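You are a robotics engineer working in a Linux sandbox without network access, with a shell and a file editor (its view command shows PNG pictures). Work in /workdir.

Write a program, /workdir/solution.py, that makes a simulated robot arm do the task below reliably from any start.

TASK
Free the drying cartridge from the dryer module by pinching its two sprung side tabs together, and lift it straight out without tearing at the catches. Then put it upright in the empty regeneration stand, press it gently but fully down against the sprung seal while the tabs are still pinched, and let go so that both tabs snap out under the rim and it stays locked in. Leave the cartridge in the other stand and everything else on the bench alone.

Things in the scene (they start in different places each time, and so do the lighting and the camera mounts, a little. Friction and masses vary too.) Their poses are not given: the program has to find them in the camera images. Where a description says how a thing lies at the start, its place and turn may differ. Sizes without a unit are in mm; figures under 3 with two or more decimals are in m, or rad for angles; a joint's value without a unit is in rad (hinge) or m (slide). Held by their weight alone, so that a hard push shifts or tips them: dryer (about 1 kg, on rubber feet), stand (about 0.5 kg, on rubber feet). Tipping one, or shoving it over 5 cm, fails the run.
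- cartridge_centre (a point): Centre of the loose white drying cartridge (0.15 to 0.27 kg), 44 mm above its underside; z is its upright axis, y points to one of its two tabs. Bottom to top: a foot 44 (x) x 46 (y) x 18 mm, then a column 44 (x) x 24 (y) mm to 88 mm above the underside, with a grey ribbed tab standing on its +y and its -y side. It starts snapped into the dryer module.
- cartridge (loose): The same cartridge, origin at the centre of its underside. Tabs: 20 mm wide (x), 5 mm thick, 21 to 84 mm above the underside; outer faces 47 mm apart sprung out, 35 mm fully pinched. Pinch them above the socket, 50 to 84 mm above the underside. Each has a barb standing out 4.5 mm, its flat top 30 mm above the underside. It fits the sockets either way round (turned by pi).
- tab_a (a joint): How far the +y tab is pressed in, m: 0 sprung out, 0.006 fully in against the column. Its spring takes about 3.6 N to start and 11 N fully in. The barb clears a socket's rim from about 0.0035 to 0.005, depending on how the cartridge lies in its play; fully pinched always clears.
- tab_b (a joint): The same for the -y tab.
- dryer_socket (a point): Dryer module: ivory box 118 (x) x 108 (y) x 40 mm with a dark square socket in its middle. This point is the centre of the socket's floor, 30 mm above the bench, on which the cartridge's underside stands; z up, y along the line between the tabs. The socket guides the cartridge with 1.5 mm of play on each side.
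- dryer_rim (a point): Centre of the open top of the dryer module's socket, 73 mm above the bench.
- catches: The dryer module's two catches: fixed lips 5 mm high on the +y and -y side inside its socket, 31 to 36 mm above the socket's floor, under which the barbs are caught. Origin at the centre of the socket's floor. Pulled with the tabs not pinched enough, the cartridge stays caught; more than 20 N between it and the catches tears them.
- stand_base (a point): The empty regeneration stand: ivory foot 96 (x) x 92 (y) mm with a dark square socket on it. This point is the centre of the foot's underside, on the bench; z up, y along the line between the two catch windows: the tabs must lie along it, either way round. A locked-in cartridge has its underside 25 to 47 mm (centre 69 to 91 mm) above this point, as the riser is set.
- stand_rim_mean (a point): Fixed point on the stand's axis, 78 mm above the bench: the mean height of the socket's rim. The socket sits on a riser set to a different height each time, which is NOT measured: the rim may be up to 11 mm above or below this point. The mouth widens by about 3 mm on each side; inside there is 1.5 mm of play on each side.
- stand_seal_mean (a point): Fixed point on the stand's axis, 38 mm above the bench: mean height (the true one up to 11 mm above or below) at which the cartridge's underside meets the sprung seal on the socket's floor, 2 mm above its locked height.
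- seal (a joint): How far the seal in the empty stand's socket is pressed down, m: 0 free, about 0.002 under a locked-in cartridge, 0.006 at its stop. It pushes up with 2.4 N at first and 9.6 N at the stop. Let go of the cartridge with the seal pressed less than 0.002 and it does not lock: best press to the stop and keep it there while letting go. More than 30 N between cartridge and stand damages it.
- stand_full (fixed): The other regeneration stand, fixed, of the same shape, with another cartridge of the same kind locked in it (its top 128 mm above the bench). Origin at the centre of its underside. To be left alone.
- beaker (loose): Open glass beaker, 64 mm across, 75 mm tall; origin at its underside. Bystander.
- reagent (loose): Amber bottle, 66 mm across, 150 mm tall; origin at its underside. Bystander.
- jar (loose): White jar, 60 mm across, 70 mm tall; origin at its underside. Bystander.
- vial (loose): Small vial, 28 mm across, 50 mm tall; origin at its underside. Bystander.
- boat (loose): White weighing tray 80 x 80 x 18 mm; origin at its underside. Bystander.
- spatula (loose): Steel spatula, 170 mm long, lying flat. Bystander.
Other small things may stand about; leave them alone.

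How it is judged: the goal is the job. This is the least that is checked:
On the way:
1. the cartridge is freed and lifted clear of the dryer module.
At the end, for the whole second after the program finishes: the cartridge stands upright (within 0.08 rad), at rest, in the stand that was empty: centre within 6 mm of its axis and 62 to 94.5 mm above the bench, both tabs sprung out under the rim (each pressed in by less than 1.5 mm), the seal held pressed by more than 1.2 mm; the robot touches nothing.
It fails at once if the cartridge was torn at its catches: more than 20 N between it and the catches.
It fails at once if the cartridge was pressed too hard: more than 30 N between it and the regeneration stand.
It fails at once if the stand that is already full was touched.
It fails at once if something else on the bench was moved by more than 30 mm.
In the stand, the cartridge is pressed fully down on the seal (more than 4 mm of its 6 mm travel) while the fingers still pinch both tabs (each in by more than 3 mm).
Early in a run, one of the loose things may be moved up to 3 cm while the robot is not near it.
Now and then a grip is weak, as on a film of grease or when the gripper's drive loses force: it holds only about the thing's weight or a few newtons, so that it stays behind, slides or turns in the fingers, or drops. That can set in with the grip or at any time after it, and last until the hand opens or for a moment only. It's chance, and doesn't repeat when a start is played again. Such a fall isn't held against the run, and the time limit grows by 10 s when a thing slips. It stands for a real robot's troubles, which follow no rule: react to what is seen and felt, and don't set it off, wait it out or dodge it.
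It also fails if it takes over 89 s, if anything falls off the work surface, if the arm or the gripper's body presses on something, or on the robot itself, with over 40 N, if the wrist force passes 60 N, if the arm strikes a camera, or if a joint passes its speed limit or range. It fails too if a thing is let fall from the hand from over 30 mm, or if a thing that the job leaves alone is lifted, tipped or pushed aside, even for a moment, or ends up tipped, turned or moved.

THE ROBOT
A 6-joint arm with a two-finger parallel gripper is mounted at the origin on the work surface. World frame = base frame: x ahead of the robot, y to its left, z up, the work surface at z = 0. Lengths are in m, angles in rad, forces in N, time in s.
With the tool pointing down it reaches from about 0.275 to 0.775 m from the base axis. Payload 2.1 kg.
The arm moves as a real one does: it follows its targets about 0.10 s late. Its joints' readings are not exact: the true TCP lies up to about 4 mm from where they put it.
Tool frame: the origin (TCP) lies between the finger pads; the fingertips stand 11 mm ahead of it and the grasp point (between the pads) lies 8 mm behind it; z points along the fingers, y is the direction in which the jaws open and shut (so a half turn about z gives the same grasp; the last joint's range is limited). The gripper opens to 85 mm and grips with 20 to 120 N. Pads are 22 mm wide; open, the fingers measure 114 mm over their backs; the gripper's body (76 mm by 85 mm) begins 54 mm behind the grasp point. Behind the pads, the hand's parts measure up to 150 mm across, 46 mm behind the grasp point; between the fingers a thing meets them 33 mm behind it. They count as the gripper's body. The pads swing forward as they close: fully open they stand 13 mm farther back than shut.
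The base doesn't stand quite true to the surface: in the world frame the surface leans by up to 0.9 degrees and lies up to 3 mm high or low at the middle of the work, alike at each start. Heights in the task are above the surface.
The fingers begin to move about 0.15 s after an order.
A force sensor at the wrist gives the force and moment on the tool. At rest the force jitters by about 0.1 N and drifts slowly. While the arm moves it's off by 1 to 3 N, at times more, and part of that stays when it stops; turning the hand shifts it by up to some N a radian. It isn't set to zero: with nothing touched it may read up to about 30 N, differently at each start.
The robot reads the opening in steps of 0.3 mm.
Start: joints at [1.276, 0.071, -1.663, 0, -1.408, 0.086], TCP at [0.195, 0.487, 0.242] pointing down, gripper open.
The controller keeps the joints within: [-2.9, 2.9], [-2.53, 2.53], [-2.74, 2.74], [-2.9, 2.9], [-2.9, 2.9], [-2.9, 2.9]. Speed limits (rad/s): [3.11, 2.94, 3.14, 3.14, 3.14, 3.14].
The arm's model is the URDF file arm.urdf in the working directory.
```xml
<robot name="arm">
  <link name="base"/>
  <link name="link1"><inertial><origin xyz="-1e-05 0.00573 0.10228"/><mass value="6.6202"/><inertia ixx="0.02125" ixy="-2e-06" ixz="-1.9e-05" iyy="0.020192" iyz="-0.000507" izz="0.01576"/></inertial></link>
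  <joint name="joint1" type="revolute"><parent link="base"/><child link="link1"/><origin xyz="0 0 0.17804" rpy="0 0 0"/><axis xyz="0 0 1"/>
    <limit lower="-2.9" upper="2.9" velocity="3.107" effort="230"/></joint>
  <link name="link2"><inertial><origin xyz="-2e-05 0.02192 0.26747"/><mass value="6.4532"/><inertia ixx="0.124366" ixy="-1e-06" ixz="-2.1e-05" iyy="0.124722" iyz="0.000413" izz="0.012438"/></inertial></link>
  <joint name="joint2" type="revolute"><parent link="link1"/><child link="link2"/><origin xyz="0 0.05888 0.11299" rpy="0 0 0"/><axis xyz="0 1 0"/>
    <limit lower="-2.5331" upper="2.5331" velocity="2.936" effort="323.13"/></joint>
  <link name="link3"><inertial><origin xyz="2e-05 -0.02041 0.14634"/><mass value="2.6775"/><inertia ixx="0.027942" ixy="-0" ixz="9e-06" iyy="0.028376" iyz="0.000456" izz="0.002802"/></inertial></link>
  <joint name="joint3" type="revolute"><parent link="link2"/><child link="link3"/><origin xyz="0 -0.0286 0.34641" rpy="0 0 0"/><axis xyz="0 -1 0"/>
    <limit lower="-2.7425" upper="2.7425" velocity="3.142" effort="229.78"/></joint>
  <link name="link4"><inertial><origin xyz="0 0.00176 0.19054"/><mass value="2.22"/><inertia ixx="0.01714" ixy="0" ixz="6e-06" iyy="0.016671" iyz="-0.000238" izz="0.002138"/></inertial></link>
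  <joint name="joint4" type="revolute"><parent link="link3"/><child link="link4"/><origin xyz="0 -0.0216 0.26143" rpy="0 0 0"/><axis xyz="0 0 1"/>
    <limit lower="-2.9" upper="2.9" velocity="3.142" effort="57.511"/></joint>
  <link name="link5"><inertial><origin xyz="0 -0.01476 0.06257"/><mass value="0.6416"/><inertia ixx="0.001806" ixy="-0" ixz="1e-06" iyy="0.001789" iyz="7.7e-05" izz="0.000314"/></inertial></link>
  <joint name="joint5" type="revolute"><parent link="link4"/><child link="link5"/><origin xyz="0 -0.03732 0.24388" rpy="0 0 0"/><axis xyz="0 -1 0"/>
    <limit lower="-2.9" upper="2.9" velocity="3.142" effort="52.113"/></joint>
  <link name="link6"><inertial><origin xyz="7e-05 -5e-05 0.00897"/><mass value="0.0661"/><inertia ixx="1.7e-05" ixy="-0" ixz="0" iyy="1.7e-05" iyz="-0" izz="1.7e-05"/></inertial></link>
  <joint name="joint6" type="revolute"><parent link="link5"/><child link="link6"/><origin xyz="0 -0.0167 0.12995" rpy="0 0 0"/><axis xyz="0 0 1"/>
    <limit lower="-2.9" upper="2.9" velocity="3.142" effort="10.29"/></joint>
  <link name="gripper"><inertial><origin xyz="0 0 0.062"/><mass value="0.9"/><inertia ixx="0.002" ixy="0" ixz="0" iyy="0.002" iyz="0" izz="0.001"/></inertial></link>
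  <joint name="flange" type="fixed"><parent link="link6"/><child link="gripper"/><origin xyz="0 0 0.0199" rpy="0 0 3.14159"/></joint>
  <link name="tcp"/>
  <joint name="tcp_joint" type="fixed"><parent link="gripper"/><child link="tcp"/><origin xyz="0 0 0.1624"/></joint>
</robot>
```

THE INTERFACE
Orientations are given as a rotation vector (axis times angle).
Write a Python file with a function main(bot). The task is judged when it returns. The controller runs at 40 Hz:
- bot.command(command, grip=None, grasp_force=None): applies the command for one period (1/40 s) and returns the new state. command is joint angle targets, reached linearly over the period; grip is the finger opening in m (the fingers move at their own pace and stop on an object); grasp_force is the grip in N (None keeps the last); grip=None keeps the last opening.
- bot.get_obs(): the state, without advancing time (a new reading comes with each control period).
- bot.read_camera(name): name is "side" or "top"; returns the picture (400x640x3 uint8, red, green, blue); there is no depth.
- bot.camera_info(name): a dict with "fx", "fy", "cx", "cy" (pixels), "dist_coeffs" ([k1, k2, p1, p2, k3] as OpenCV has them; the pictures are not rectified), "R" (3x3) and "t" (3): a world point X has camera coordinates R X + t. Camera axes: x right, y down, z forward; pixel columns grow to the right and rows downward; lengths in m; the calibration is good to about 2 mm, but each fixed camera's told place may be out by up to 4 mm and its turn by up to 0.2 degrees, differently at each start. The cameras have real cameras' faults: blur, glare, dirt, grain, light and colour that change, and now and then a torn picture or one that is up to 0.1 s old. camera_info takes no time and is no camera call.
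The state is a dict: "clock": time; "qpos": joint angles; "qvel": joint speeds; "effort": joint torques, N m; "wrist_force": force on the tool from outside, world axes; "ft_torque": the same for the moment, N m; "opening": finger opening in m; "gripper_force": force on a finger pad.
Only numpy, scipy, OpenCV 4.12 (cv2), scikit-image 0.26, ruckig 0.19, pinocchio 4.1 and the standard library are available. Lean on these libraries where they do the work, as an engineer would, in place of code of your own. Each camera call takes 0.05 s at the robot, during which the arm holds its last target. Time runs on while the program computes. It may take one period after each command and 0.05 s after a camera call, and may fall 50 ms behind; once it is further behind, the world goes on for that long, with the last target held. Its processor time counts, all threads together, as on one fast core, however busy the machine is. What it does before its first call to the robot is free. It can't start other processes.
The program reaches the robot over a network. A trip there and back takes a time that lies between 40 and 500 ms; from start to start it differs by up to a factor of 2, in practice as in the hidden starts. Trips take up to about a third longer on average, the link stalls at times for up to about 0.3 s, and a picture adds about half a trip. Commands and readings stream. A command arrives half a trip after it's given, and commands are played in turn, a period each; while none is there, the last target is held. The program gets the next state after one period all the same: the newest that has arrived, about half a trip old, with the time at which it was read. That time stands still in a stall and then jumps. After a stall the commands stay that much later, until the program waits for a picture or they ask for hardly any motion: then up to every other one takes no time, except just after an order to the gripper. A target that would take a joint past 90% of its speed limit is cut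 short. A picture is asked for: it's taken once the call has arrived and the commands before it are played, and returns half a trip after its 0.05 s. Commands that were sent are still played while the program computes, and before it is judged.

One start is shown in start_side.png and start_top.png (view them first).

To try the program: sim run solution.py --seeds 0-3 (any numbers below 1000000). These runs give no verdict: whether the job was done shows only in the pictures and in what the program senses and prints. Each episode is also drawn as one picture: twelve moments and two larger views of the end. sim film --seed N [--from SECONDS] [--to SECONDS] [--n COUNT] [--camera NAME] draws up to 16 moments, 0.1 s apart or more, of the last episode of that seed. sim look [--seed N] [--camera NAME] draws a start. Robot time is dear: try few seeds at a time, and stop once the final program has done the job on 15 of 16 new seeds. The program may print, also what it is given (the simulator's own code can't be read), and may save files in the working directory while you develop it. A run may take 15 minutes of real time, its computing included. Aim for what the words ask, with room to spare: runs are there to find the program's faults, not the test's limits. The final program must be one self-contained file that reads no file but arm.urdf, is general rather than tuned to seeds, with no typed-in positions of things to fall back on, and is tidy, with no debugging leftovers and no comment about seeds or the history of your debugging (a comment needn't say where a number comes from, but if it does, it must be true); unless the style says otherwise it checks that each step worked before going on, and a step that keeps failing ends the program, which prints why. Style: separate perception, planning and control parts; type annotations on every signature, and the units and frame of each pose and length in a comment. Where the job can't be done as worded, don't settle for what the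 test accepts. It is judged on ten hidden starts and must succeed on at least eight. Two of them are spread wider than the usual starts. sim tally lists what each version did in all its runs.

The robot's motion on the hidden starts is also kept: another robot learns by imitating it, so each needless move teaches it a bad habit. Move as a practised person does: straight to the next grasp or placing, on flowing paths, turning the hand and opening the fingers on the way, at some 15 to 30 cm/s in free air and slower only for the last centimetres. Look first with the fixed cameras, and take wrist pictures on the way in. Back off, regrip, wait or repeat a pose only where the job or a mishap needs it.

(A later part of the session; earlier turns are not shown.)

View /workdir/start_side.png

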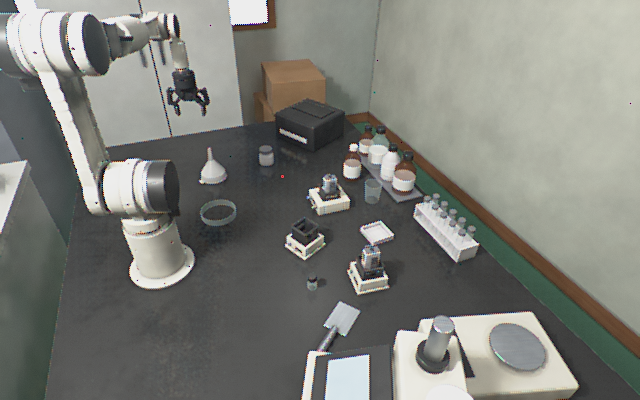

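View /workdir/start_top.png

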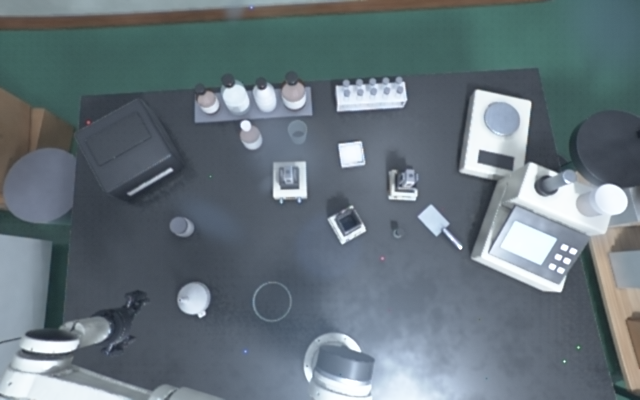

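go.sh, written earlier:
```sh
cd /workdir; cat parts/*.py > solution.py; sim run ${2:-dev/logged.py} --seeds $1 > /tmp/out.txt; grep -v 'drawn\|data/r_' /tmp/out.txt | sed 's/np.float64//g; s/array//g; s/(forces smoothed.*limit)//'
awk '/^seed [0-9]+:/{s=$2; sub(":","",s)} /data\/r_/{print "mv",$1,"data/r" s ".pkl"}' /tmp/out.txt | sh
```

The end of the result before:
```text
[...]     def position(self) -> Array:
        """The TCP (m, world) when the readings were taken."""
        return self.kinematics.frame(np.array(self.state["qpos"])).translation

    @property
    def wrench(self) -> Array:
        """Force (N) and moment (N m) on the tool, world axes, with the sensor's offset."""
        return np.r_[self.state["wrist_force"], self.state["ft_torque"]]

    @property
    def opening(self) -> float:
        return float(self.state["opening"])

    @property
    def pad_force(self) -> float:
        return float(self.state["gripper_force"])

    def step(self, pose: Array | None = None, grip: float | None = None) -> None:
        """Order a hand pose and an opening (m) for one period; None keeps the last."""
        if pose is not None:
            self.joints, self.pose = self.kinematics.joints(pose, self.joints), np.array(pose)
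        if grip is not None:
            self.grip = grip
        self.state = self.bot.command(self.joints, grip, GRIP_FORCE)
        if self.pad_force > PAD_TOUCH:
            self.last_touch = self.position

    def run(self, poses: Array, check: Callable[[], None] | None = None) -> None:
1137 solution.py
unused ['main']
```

```bash
cd /workdir && cat dev/go.sh && ls parts && cat solution.py
```

```bash
cd /workdir && sim tally | tail -50
```

```text
cd /workdir; cat parts/*.py > solution.py; sim run ${2:-dev/logged.py} --seeds $1 > /tmp/out.txt; grep -v 'drawn\|data/r_' /tmp/out.txt | sed 's/np.float64//g; s/array//g; s/(forces smoothed.*limit)//'
awk '/^seed [0-9]+:/{s=$2; sub(":","",s)} /data\/r_/{print "mv",$1,"data/r" s ".pkl"}' /tmp/out.txt | sh
a_head.py
b_models.py
c_fit.py
d_scene.py
e_plan.py
f_control.py
g_job.py
"""Move the drying cartridge from the dryer module into the empty regeneration stand.

Units are m, rad, N and s, and the frame is the robot's base frame ("world"),
unless a comment says otherwise.

Perception  draws box models of the things and fits them to the camera pictures.
Planning    turns the poses found into hand poses and overlapping smooth strokes.
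Control     streams the strokes and does the pinch, the press and the release by feel.
"""
from __future__ import annotations

import itertools
from collections import deque
from collections.abc import Callable, Sequence
from dataclasses import dataclass, replace
from typing import Any

import cv2
import numpy as np
import pinocchio as pin
import ruckig
from scipy.optimize import least_squares
from scipy.spatial.transform import Rotation

cv2.setNumThreads(1)

Array = np.ndarray
MM = 1e-3
UP = np.array([0.0, 0.0, 1.0])

# Heights above the bench, m.
DRYER_FLOOR = 0.030
DRYER_RIM = 0.073
STAND_RIM = 0.078       # with the riser at its mean
STAND_SEAL = 0.038      # with the riser at its mean
RISER_RANGE = 0.011     # either way from the mean

# The cartridge and the seal: lengths in m, forces in N.
CARTRIDGE_WEIGHT = 2.0  # about
TABS_OUT = 0.047
TABS_IN = 0.035
TAB_PRELOAD = 3.6
TAB_RATE = (11.0 - TAB_PRELOAD) / 0.006     # N/m
SEAL_TRAVEL = 0.006
SEAL_PRELOAD = 2.4
SEAL_AT_STOP = 9.6
SEAL_RATE = (SEAL_AT_STOP - SEAL_PRELOAD) / SEAL_TRAVEL     # N/m

GRIP_HEIGHT = 0.069     # m, of the TCP above the cartridge's underside


class Failure(Exception):
    """A step keeps failing; the message says why."""


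class Mishap(Exception):
    """A step did not work, but the job can be taken up again."""


def turn(yaw: float, pitch: float = 0.0) -> Array:
    """Rotation by pitch about y and then by yaw about the vertical (rad)."""
    cz, sz, cy, sy = np.cos(yaw), np.sin(yaw), np.cos(pitch), np.sin(pitch)
    return np.array([[cz * cy, -sz, cz * sy], [sz * cy, cz, sz * sy], [-sy, 0.0, cy]])


def nearest_half_turn(angle: float, reference: float) -> float:
    """The angle plus the multiple of pi that brings it nearest the reference (rad)."""
    return angle + np.pi * round((reference - angle) / np.pi)


# ======================================================================================
# Perception: models
# ======================================================================================

# A face is four corners (mm, the thing's own frame, counter-clockwise from outside) and a
# nominal brightness. A model lists its faces so that later ones hide earlier ones.
Face = tuple[list[tuple[float, float, float]], float]
BENCH, IVORY, WHITE, GREY, DARK, BLACK = 0.3, 1.0, 0.7, 0.45, 0.25, 0.1
SIDE = 0.72     # an upright face's brightness as a share of a level one's


def lid(sx: float, sy: float, z: float, shade: float, x: float = 0, y: float = 0) -> list[Face]:
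    """An upward rectangle, sx by sy, centred on (x, y, z); mm."""
    signs = ((-1, -1), (1, -1), (1, 1), (-1, 1))
    return [([(x + i * sx / 2, y + j * sy / 2, z) for i, j in signs], shade)]


def walls(sx: float, sy: float, z0: float, z1: float, shade: float,
          x: float = 0, y: float = 0) -> list[Face]:
    """The -y, +x, +y and -x sides of an upright box; mm."""
    low, high = lid(sx, sy, z0, 0, x, y)[0][0], lid(sx, sy, z1, 0, x, y)[0][0]
    return [([low[k - 1], low[k], high[k], high[k - 1]], shade) for k in (1, 2, 3, 0)]


def box(sx: float, sy: float, z0: float, z1: float, shade: float,
        x: float = 0, y: float = 0) -> list[Face]:
    """An upright box whose sides are a little darker than its top; mm."""
    return walls(sx, sy, z0, z1, SIDE * shade, x, y) + lid(sx, sy, z1, shade, x, y)


def label(x: float, y0: float, y1: float, z0: float, z1: float) -> list[Face]:
    """A dark patch that faces -x; mm."""
    return [([(x, y1, z0), (x, y0, z0), (x, y0, z1), (x, y1, z1)], 0.8 * DARK)]


def inward(faces: list[Face]) -> list[Face]:
    """The same faces as seen from the other side."""
    return [(corners[::-1], shade) for corners, shade in faces]


def column_faces(base: float, cut: float) -> list[Face]:
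    """The part above height cut of a cartridge whose underside is at height base; mm."""
    return (box(20, 5, cut, base + 84, GREY, y=21) + box(44, 24, cut, base + 88, WHITE)
            + lid(9, 9, base + 89, 0.35) + label(-22, -5, 5, base + 58, base + 82)
            + box(20, 5, cut, base + 84, GREY, y=-21))


def dryer_faces() -> list[Face]:
    """The dryer module with the cartridge in it; mm, origin on the bench under its socket."""
    return (box(118, 108, 4, 40, IVORY) + label(-59, -14, 14, 22, 27)
            + box(18, 9, 18, 26, WHITE, -68, 30) + box(18, 9, 18, 26, WHITE, -68, -30)
            + box(67, 62, 40, 73, DARK) + column_faces(30, 73))


def stand_foot_faces() -> list[Face]:
    """A stand's ivory plate and collar; mm, origin on the bench under its socket."""
    return (box(96, 92, 3.5, 7.5, 0.95 * IVORY) + box(85, 85, 7.5, 42, IVORY)
            + label(-42.5, -27, 1, 19.5, 25) + label(-42.5, 23, 28, 15.5, 20.5))


def socket_faces(z0: float, z1: float, tops: Sequence[float]) -> list[Face]:
    """A length of a stand's socket, with the brightness of its -x, -y, +x and +y tops; mm."""
    outer, inner = lid(63, 63.5, z1, 0)[0][0], lid(50, 50, z1, 0)[0][0]
    return (inward(walls(50, 50, z0, z1, BLACK)) + walls(63, 63.5, z0, z1, 0.34)
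            + [([outer[k - 1], outer[k], inner[k], inner[k - 1]], tops[k]) for k in range(4)])


def empty_stand_faces(riser: float) -> list[Face]:
    """The empty stand, its socket raised by riser from the mean; mm."""
    rim = STAND_RIM / MM + riser
    lintel, sill = rim - 8.5, max(rim - 26, 42.1)       # top and bottom of the catch windows
    front, back = (walls(6.5, 63.5, sill, lintel, 0.34, x) for x in (-28.25, 28.25))
    between = [(front[1][0], BLACK), (back[3][0], BLACK), *front[::2], *back[::2], front[3], back[1]]
    behind_window = lid(50, 11, 42, 0.8, y=37)          # this part of the collar may be in shadow
    return (stand_foot_faces() + behind_window + lid(50, 50, 42, 0.05)
            + socket_faces(42, sill, (0.05, 0.3, 0.05, 0.31)) + between
            + socket_faces(lintel, rim, [0.29] * 4))


def pinched_faces() -> list[Face]:
    """The cartridge with its tabs pinched, to be seen from -y; mm, origin at its underside."""
    return (box(44, 46, 0, 18, 1.1 * WHITE) + box(20, 5, 21, 84, GREY, y=15)
            + box(44, 24, 18, 88, WHITE) + label(-22, -5, 5, 58, 82) + box(20, 5, 21, 84, GREY, y=-15))


def finger_faces() -> list[Face]:
    """The dark part of the finger on the -y tab; mm, origin at the TCP."""
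    return box(16, 8, 1, 32, BLACK, y=-21.5) + box(27, 22, 28, 53, 1.1 * BLACK, y=-28.5)


def full_stand_faces() -> list[Face]:
    """The stand that already holds a cartridge; mm."""
    return stand_foot_faces() + box(63, 63.5, 42, 82, DARK) + column_faces(40, 82)


@dataclass(frozen=True)
class Shape:
    """Faces to draw. Those with the same nominal brightness and normal form one surface."""
    corners: Array      # (faces, 4, 3), m
    surfaces: Array     # (faces), each face's surface; number 0 is the bench
    shades: Array       # (surfaces), nominal brightness
    normals: Array      # (surfaces, 3), in the thing's own frame

    @staticmethod
    def of(faces: list[Face]) -> Shape:
        corners = np.array([face[0] for face in faces], float)
        normals = np.cross(corners[:, 2] - corners[:, 0], corners[:, 3] - corners[:, 1])
        looks = [(face[1], *normal) for face, normal in zip(faces, np.sign(normals).tolist())]
        distinct = [(BENCH, 0, 0, 0), *dict.fromkeys(looks)]
        table = np.array(distinct)
        return Shape(corners * MM, np.array([distinct.index(look) for look in looks]),
                     table[:, 0], table[:, 1:])

    def placed(self, origin: Array, rotation: Array) -> Shape:
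        """The shape with its origin (m) and axes put into the world."""
        return replace(self, corners=self.corners @ rotation.T + origin)

    def behind(self, other: Shape) -> Shape:
        """Both shapes, the other one drawn over this one."""
        return Shape(np.concatenate([self.corners, other.corners]),
                     np.r_[self.surfaces, other.surfaces + len(self.shades) - 1],
                     np.r_[self.shades, other.shades[1:]], np.r_[self.normals, other.normals[1:]])

    def lighting(self) -> Array:
        """Brightness patterns (surfaces, 6) that light and exposure mix: a veil, the bench
        alone, the nominal shades, and light from along each axis."""
        bench = np.arange(len(self.shades)) == 0
        return np.c_[np.ones(len(bench)), bench, self.shades, self.normals * self.shades[:, None]]


DRYER = Shape.of(dryer_faces())
PINCHED = Shape.of(pinched_faces())
NEAR_FINGER = Shape.of(finger_faces())
FULL_STAND = Shape.of(full_stand_faces())
CARTRIDGE = Shape.of(box(44, 46, 0, 18, 1.1 * WHITE) + column_faces(0, 21))


def empty_stand(riser: float) -> Shape:
    """The empty stand, its socket raised by riser (m) from the mean."""
    return Shape.of(empty_stand_faces(riser / MM))


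# ======================================================================================
# Perception: fitting a model to a picture
# ======================================================================================

OVERSAMPLE = 4
PICTURE_BLUR, MODEL_BLUR = 0.8, 0.95    # px
SHADE_TIE = 1.5     # how firmly the surfaces' brightness is tied to the nominal pattern


@dataclass(frozen=True)
class Camera:
    """A fixed camera: a world point X (m) has camera coordinates rotation @ X + shift."""
    matrix: Array
    distortion: Array
    rotation: Array
    shift: Array

    @staticmethod
    def of(info: dict[str, Any]) -> Camera:
        matrix = np.array([[info["fx"], 0, info["cx"]], [0, info["fy"], info["cy"]], [0, 0, 1.0]])
        return Camera(matrix, np.array(info["dist_coeffs"], float),
                      np.array(info["R"], float), np.array(info["t"], float))

    @property
    def centre(self) -> Array:
        """Where the camera is (m, world)."""
        return -self.rotation.T @ self.shift

    def project(self, points: Array) -> Array:
        """Pixels (..., 2) of world points (..., 3) in m."""
        local = points.reshape(-1, 3) @ self.rotation.T + self.shift
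        pixels = cv2.projectPoints(local, np.zeros(3), np.zeros(3), self.matrix, self.distortion)[0]
        return pixels.reshape(*points.shape[:-1], 2)

    def slide(self, point: Array, pixels: Array) -> Array:
        """The level displacement (m, world) that moves a point's image by so many pixels."""
        target = (self.project(point) + pixels).reshape(1, 1, 2)
        ray = self.rotation.T @ [*cv2.undistortPoints(target, self.matrix, self.distortion).ravel(), 1]
        return self.centre + ray * (point[2] - self.centre[2]) / ray[2] - point

    def corrected(self, error: Array) -> Camera:
        """The camera turned by error[:3] (rad) and shifted by error[3:] (m) in its own frame."""
        extra = Rotation.from_rotvec(error[:3]).as_matrix()
        return replace(self, rotation=extra @ self.rotation, shift=extra @ self.shift + error[3:])


@dataclass(frozen=True)
class View:
    """A grey picture (0 to 1) and the camera that took it."""
    camera: Camera
    grey: Array

    @staticmethod
    def of(camera: Camera, picture: Array) -> View:
        """The brightness is compressed, so that edges in the dark sockets count too."""
        return View(camera, (picture.astype(np.float32) @ np.float32([0.3, 0.5, 0.2]) / 255 + 0.02) ** 0.4)


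def band_pass(image: Array, blur: float) -> Array:
    """Keeps edges; drops grain (below blur, px) and most of the uneven light."""
    return cv2.GaussianBlur(image, (0, 0), blur) - 0.8 * cv2.GaussianBlur(image, (0, 0), 3.0)


class Window:
    """The part of a picture around a shape, in which shapes can be drawn."""

    def __init__(self, camera: Camera, shape: Shape, margin: int,
                 oversample: int = OVERSAMPLE) -> None:
        pixels = camera.project(shape.corners).reshape(-1, 2)
        self.camera, self.oversample = camera, oversample
        self.corner = np.floor(pixels.min(0)).astype(int) - margin      # px: column, row
        self.size = np.ceil(pixels.max(0)).astype(int) + margin + 1 - self.corner

    def cut(self, image: Array, extra: int = 0) -> Array:
        """The window's part of an image, with extra px all round."""
        return cv2.getRectSubPix(image, (self.size + 2 * extra).tolist(),
                                 (self.corner + (self.size - 1) / 2).tolist())

    def surface_map(self, shape: Shape) -> Array:
        """Oversampled map of the surface seen at each place; 0 is the bench."""
        pixels = self.camera.project(shape.corners)
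        a, b = pixels[:, 2] - pixels[:, 0], pixels[:, 3] - pixels[:, 1]
        fixed = np.round(((pixels - self.corner + 0.5) * self.oversample - 0.5) * 16).astype(np.int32)
        numbers = np.zeros(self.size[::-1] * self.oversample, np.uint8)
        for k in np.flatnonzero(a[:, 0] * b[:, 1] < a[:, 1] * b[:, 0]):
            cv2.fillConvexPoly(numbers, fixed[k], int(shape.surfaces[k]), cv2.LINE_8, 4)
        return numbers

    def draw(self, shape: Shape, shades: Array) -> Array:
        """The shape with the given brightness of each surface."""
        table = np.zeros(256, np.float32)
        table[:len(shades)] = shades
        return cv2.resize(cv2.LUT(self.surface_map(shape), table), self.size.tolist(),
                          interpolation=cv2.INTER_AREA)

    def coverage(self, shape: Shape) -> Array:
        """The share of each pixel that each surface covers: (rows, columns, surfaces)."""
        numbers, count = self.surface_map(shape), len(shape.shades)
        rows, columns = (np.arange(n) // self.oversample for n in numbers.shape)
        bins = (rows[:, None] * self.size[0] + columns) * count + numbers
        shares = np.bincount(bins.ravel(), minlength=self.size.prod() * count)
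        return shares.reshape(*self.size[::-1], count).astype(np.float32) / self.oversample ** 2


def search(view: View, shape: Shape, reach: int) -> tuple[float, Array]:
    """Best correlation with the shape within reach px, and the level move to there (m, world)."""
    window = Window(view.camera, shape, 3, oversample=2)
    scores = cv2.matchTemplate(band_pass(window.cut(view.grey, reach), 0.7),
                               band_pass(window.draw(shape, shape.shades), 1.1),
                               cv2.TM_CCOEFF_NORMED)
    _, score, _, where = cv2.minMaxLoc(scores)
    return score, view.camera.slide(shape.corners.mean((0, 1)), np.array(where) - reach)
< truncated lines 334-829 >
...           untouched.append(robot.wrench)
        elif k >= len(descent):
            zero = np.mean(untouched, 0)
            moment = (robot.wrench - zero)[3:] @ turn(goal[3])[:, 0]
            return np.sign(moment) * max(robot.opening - TABS_OUT, 0) / 2, zero
    raise Mishap("the fingers closed on nothing")


def squeeze(robot: Robot, sideways: float) -> None:
    """Centre the hand on the tabs (a move of sideways, m, along the jaws) and press them in.

    The hand rises as the pads swing forward, so that they do not ram the cartridge down.
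    """
    robot.run(robot.pose + stroke(np.r_[sideways * turn(robot.pose[3])[:, 1], 0, 0]))
    start, first = robot.pose, robot.grip
    for grip in np.linspace(first, SQUEEZE, 15)[1:]:
        swing = pad_lag(min(first, TABS_OUT)) - pad_lag(min(grip, TABS_OUT))
        robot.step(raised(start, swing), grip)


def check_pinched(robot: Robot) -> None:
    if not robot.wait_for(lambda: is_pinched(robot), 1.2):
        raise Mishap("the tabs were not pinched fully in")


def step_off_edge(robot: Robot, felt: Array) -> None:
    """Unload the cartridge and shift it away from the edge on which the wrench felt acts."""
    lever, height = SENSOR_TO_TCP + GRIP_HEIGHT, robot.position[2]
    edge = np.array([-(felt[4] + lever * felt[0]), felt[3] - lever * felt[1]])
    aside = stroke(np.r_[-0.003 * edge / np.linalg.norm(edge), 0, 0, 0])
    robot.run(robot.pose + overlay((0, upward(height + 0.002 - robot.pose[2])), (5, aside)))
    robot.wait_for(lambda: robot.position[2] > height + 0.0015, 1.0)


class Insertion:
    """Lowers the cartridge into the stand, yielding sideways, and presses the seal to its stop.

    Depths are those of the cartridge's underside below the rim, in m.
    """

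    def __init__(self, robot: Robot, at_rim: Array, zero: Array, wary: bool = False) -> None:
        """at_rim is the hand pose with the underside in the middle of the rim, and zero the wrench
        with the cartridge hanging free. A wary insertion expects a hard stop at any depth."""
        self.robot, self.at_rim, self.zero, self.wary = robot, at_rim, zero, wary
        self.deepest = self.unloaded = self.depth       # unloaded: where no load was last felt
        self.stalled = 0.0                              # s since the last progress
        self.push = PRESS_FORCE + 1                     # N asked of the servos at the seal's stop
        self.blocks = 0

    @property
    def depth(self) -> float:
        return self.at_rim[2] - self.robot.position[2]

    @property
    def ordered(self) -> float:
        return self.at_rim[2] - self.robot.pose[2]

    @property
    def felt(self) -> Array:
        """Force (N) and moment (N m) from the stand, world axes."""
        return self.robot.wrench - self.zero

    @property
    def load(self) -> float:
        """The upward force (N), less what may be friction on the socket's walls."""
        return self.felt[2] - 0.7 * max(np.linalg.norm(self.felt[:2]) - 2.5, 0)

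    def wanted_speed(self) -> float:
        """How fast to go down (m/s).

        The readings come late, so the force is bounded by how far the ordered depth may lead
        the hand: by the seal's travel that is left plus the servos' give, and less where the
        cartridge may catch on an edge.
        """
        depth, force = self.depth, self.felt[2]
        if self.load > PRESS_FORCE or force > (MOST_PUSH if depth > SEAL_ZONE else 7):
            return 0.0
        if depth > SEAL_ZONE and force > 0.85 * SEAL_AT_STOP:
            self.push = min(self.push + 5 * PERIOD, MOST_PUSH)
        lead = np.clip((SEAL_AT_STOP - force) / SEAL_RATE, 0, SEAL_TRAVEL) + self.push / ARM_STIFFNESS
        pace = 0.022
        rubbing = depth < SEAL_ZONE and np.linalg.norm(self.felt[:2]) > 1.5
        if self.wary or rubbing or depth < MOUTH[1]:
            lead = min(lead, MOUTH_LEAD)
            pace = 0.008 + np.sqrt(0.3 * max(MOUTH[0] - self.ordered, 0))
        return float(np.clip((max(depth, MOUTH[0]) + lead - self.ordered) / 0.08, 0, pace))

    def check_grip(self) -> None:
        """A load that goes on for longer than the seal's travel is the fingers sliding."""
        check_held(self.robot)
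        if self.load < 2:
            self.unloaded = self.depth
        sliding = self.depth - self.unloaded > 1.5 * SEAL_TRAVEL or self.depth > STOP_DEPTH + 2 * RISER_RANGE
        if self.depth > HELD_BY_SOCKET and (sliding or not is_pinched(self.robot)):
            room_to_open = max(self.ordered - STOP_DEPTH, 0)
            self.robot.run(self.robot.pose + upward(room_to_open))
            raise Mishap("the grip gave way in the stand")

    def is_stalled(self) -> bool:
        """Whether the cartridge has stopped short of the seal, against something."""
        self.stalled += PERIOD
        if self.depth > self.deepest + 0.0004:
            self.deepest, self.stalled = self.depth, 0.0
        if self.stalled > 3:
            self.give_up()
        return self.stalled > 0.8 and self.felt[2] > 4 and self.depth < SEAL_ZONE

    def step_aside(self) -> None:
        self.blocks += 1
        if self.blocks > 4:
            self.give_up()
        step_off_edge(self.robot, self.felt)
        self.deepest = self.unloaded = self.depth
        self.stalled, self.push = 0.0, PRESS_FORCE + 1

    def give_up(self) -> None:
        if self.depth < HELD_BY_SOCKET:
            raise Failure("the cartridge will not go into the stand's mouth")
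        raise Mishap("the cartridge jammed in the stand")

    def run(self) -> None:
        """Returns once the seal's spring has been felt through its travel and then its stop."""
        robot = self.robot
        aligning = deque(np.diff(stroke((self.at_rim - robot.pose) * [1, 1, 0, 1, 1]), axis=0, prepend=0))
        speed, pressed = 0.0, 0
        while True:
            if len(aligning) < 14:      # aligned before the mouth is reached
                speed = min(self.wanted_speed(), speed + 0.3 * PERIOD)
            sideways = self.felt[:2] * (self.depth > MOUTH[0])
            yielding = np.clip(0.0005 * (sideways - np.clip(sideways, -1, 1)), -0.004, 0.004)     # m/s
            move = np.r_[yielding, -speed, 0, 0] * PERIOD + (aligning.popleft() if aligning else 0)
            robot.step(robot.pose + move)
            self.check_grip()
            pressed = pressed + 1 if self.depth > SEAL_ZONE and self.load > PRESS_FORCE else 0
            if pressed >= 3 and self.depth - self.unloaded > 0.7 * SEAL_TRAVEL:
                break
            if pressed >= 3 or self.is_stalled():
                self.step_aside()
                speed, pressed = 0.0, 0
        if self.depth < STOP_DEPTH - 0.007 and not self.wary:
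            raise Mishap("the cartridge stopped higher than the pictures showed the seal to be")


def let_go(robot: Robot) -> None:
    """Open the fingers, keeping the seal down, withdraw, and check that both tabs sprang out.

    A tab that the rim holds in stops following its pad, and the pads then feel too little.
    """
    start, shares = robot.pose, []

    def feel_tabs() -> None:
        if TABS_OUT - 0.006 < robot.opening < TABS_OUT - 0.0015:
            shares.append(robot.pad_force / (TAB_PRELOAD + TAB_RATE * (TABS_OUT - robot.opening) / 2))

    for grip in np.r_[np.linspace(0.03, 0.049, 20), np.linspace(0.051, 0.066, 7)]:
        swing = pad_lag(np.clip(grip, TABS_IN, TABS_OUT)) - pad_lag(TABS_IN)
        robot.step(raised(start, -0.6 * swing), grip)
        feel_tabs()
    robot.run(robot.pose + upward(ABOVE_CARTRIDGE), feel_tabs)
    for _ in range(round(1.5 / PERIOD)):
        if robot.opening > 0.06:
            break
        robot.step()
        feel_tabs()
    if shares and np.median(shares) < 0.7:
        raise Mishap("the tabs did not snap out under the rim")


# ======================================================================================
# The job
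# ======================================================================================

TRIES = 5


class Job:
    """The steps of the job, and how it is taken up again after a mishap."""

    def __init__(self, robot: Robot) -> None:
        self.robot, self.home = robot, robot.pose
        self.scene = self.first_look()
        self.offset = np.zeros(3)   # m, world, level: a place by the arm's joints less by the cameras

    def first_look(self) -> Scene:
        cameras = {name: Camera.of(self.robot.bot.camera_info(name)) for name in ("top", "side")}
        for _ in range(TRIES):
            scene = survey({name: self.robot.look(name, camera) for name, camera in cameras.items()})
            if scene:
                return scene
        raise Failure("the dryer and the empty stand cannot be made out")

    def look(self, name: str) -> View:
        return self.robot.look(name, self.scene.cameras[name])

    def find_again(self, thing: Thing) -> tuple[Thing, View]:
        """A thing as the side camera shows it now; a move has to show in two pictures."""
        for _ in range(TRIES):
            view = self.look("side")
            now = follow(view, thing)
            if now is thing:
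                return thing, view
            thing = now or thing
        raise Failure(f"the {thing.kind} cannot be made out any more")

    def carry_height(self) -> float:
        """The TCP's height (m, world) at which the cartridge clears everything on the bench."""
        return self.scene.dryer.base[2] + CARRY_HEIGHT + GRIP_HEIGHT

    def reach_for_dryer(self) -> Thing:
        """Bring the open hand above the cartridge and see that the dryer is still there."""
        robot, scene = self.robot, self.scene
        above = raised(gripping(scene.dryer_floor(), scene.dryer.yaw, robot.pose[3]), ABOVE_CARTRIDGE)
        robot.step(grip=OPEN)
        robot.run(straight(robot.pose, above))
        scene.dryer, _ = self.find_again(scene.dryer)
        return Thing("cartridge", scene.dryer_floor(), scene.dryer.yaw)

    def move_to_stand(self, cartridge: Thing) -> None:
        """Pinch the cartridge, lift it out, carry it over and press it into the stand."""
        robot, scene = self.robot, self.scene
        sideways, _ = touch_tabs(robot, gripping(cartridge.base, cartridge.yaw, robot.pose[3]))
        squeeze(robot, sideways)
        scene.stand = follow(self.look("top"), scene.stand) or scene.stand
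        check_pinched(robot)

        hold = robot.pose[:3] - cartridge.base      # m, world: from the underside to the TCP
        self.offset = hold * [1, 1, 0]
        hover = scene.stand_rim() + ABOVE_RIM * UP
        goal = np.r_[hover + hold, hand_yaw(scene.stand.yaw, hover, robot.pose[3]), 0.0]
        robot.run(arch(robot.pose, goal, self.carry_height(), DRYER_RIM - DRYER_FLOOR + 0.01),
                  lambda: check_held(robot))
        robot.hold(0.2)

        scene.stand, view = self.find_again(scene.stand)
        check_held(robot)
        error, pitch = (see_held(view, scene.stand, hover, goal[3])
                        or see_held(self.look("side"), scene.stand, hover, goal[3])
                        or (np.zeros(3), 0.0))
        if not pitch:
            self.offset -= error * [1, 1, 0]
        yaw = nearest_half_turn(scene.stand.yaw, goal[3])
        hold = turn(yaw, -pitch) @ turn(goal[3]).T @ (hold - error)
        Insertion(robot, np.r_[scene.stand_rim() + hold, yaw, -pitch], robot.wrench).run()

    def press_again(self, cartridge: Thing) -> None:
        """Pinch the cartridge where it stands in the stand and press it down.

        It may rest on the seal or hang higher on its barbs, so it is taken as in between. It may
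        also lean, so the hand keeps to the socket's axis and the pinch sets it upright.
        """
        robot, above_seal = self.robot, 0.006
        goal = raised(gripping(cartridge.base + self.offset, cartridge.yaw, robot.pose[3]), above_seal)
        _, zero = touch_tabs(robot, goal)
        squeeze(robot, 0.0)
        check_pinched(robot)
        at_rim = raised(robot.pose, STAND_RIM - STAND_SEAL - above_seal)
        off_seal = robot.position[2] + 0.004
        robot.run(robot.pose + upward(0.005))
        robot.wait_for(lambda: robot.position[2] > off_seal, 0.6)
        Insertion(robot, at_rim, zero - CARTRIDGE_WEIGHT * np.r_[UP, 0, 0, 0], wary=True).run()

    def recover(self) -> tuple[str, Thing]:
        """Open the hand and bring it back to the cartridge; returns where that now is."""
        robot, scene = self.robot, self.scene
        robot.hold(0.3, OPEN)
        if robot.last_touch is not None:
            for name, seat, yaw in (("stand", scene.stand_seal(), scene.stand.yaw),
                                    ("dryer", scene.dryer_floor(), scene.dryer.yaw)):
                from_seat = robot.last_touch - seat - GRIP_HEIGHT * UP
                if np.linalg.norm(from_seat[:2]) < 0.015 and from_seat[2] < 0.06:
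                    return name, self.go_back(Thing("cartridge", seat, yaw))
        robot.run(arch(robot.pose, self.home, self.carry_height(), 0.05))
        for _ in range(TRIES):
            found = find_cartridge({name: self.look(name) for name in scene.cameras}, scene)
            if found:
                if found[1].distance(scene.full_stand) < 0.11:
                    raise Failure("the cartridge fell too near the full stand to be picked up")
                return found[0], self.go_back(found[1])
        raise Failure("the cartridge fell and is not standing upright anywhere in sight")

    def go_back(self, cartridge: Thing) -> Thing:
        """Bring the open hand above the cartridge, unless it is still around it."""
        robot = self.robot
        above = raised(gripping(cartridge.base, cartridge.yaw, robot.pose[3]), ABOVE_CARTRIDGE)
        away = np.linalg.norm((above - robot.pose)[:2])
        if away > 0.1:
            robot.run(arch(robot.pose, above, self.carry_height(), 0.0))
        elif robot.pose[2] > above[2]:
            robot.run(straight(robot.pose, above))
        robot.wait_for(lambda: robot.opening > OPEN - 0.003, 1.0)
        return cartridge

    def run(self) -> None:
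        place, cartridge = "dryer", self.reach_for_dryer()
        for tries_left in reversed(range(TRIES)):
            try:
                if place == "stand":
                    self.press_again(cartridge)
                else:
                    self.move_to_stand(cartridge)
                let_go(self.robot)
                return
            except Mishap as mishap:
                if not tries_left:
                    raise Failure(f"{mishap}, at the last of {TRIES} tries") from mishap
                print(f"Mishap: {mishap}.")
                place, cartridge = self.recover()


KINEMATICS = Kinematics()


def main(bot: Any) -> None:
    try:
        Job(Robot(bot, KINEMATICS)).run()
        print("The cartridge is locked in the stand.")
    except Failure as failure:
        print(f"Gave up: {failure}.")
```

```text
versions 1-10: 69 runs
version 11, dev/f_bench.py: 1 runs, on seeds 5; peak wrist force 17 N, highest fall 0 mm, largest shift of a thing to be left alone 0 mm
version 12, dev/f_high.py: 1 runs, on seeds 13; peak wrist force 13 N, highest fall 0 mm, largest shift of a thing to be left alone 0 mm
version 13, dev/f_nopinch.py: 1 runs, on seeds 31; peak wrist force 18 N, highest fall 0 mm, largest shift of a thing to be left alone 0 mm
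version 14, dev/f_grease.py: 1 runs, on seeds 13; peak wrist force 25 N, highest fall 0 mm, largest shift of a thing to be left alone 0 mm
version 15, dev/f_missy.py: 1 runs, on seeds 39; peak wrist force 15 N, highest fall 0 mm, largest shift of a thing to be left alone 0 mm
version 16, dev/f_turn.py: 1 runs, on seeds 8; peak wrist force 17 N, highest fall 0 mm, largest shift of a thing to be left alone 0 mm
version 17, dev/f_stay.py: 1 runs, on seeds 45; peak wrist force 19 N, highest fall 5 mm, largest shift of a thing to be left alone 0 mm
version 18, dev/f_grease.py: 2 runs, on seeds 13; peak wrist force 25 N, highest fall 0 mm, largest shift of a thing to be left alone 0 mm
version 19, dev/f_give.py: 1 runs, on seeds 22; peak wrist force 17 N, highest fall 2 mm, largest shift of a thing to be left alone 0 mm
version 20, dev/f_low.py: 1 runs, on seeds 43; peak wrist force 17 N, highest fall 0 mm, largest shift of a thing to be left alone 0 mm
version 21, dev/f_grease.py: 1 runs, on seeds 13; peak wrist force 26 N, highest fall 0 mm, largest shift of a thing to be left alone 0 mm
version 22, dev/f_miss.py: 1 runs, on seeds 24; peak wrist force 14 N, highest fall 0 mm, largest shift of a thing to be left alone 0 mm
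The program as it stands hasn't run.
```

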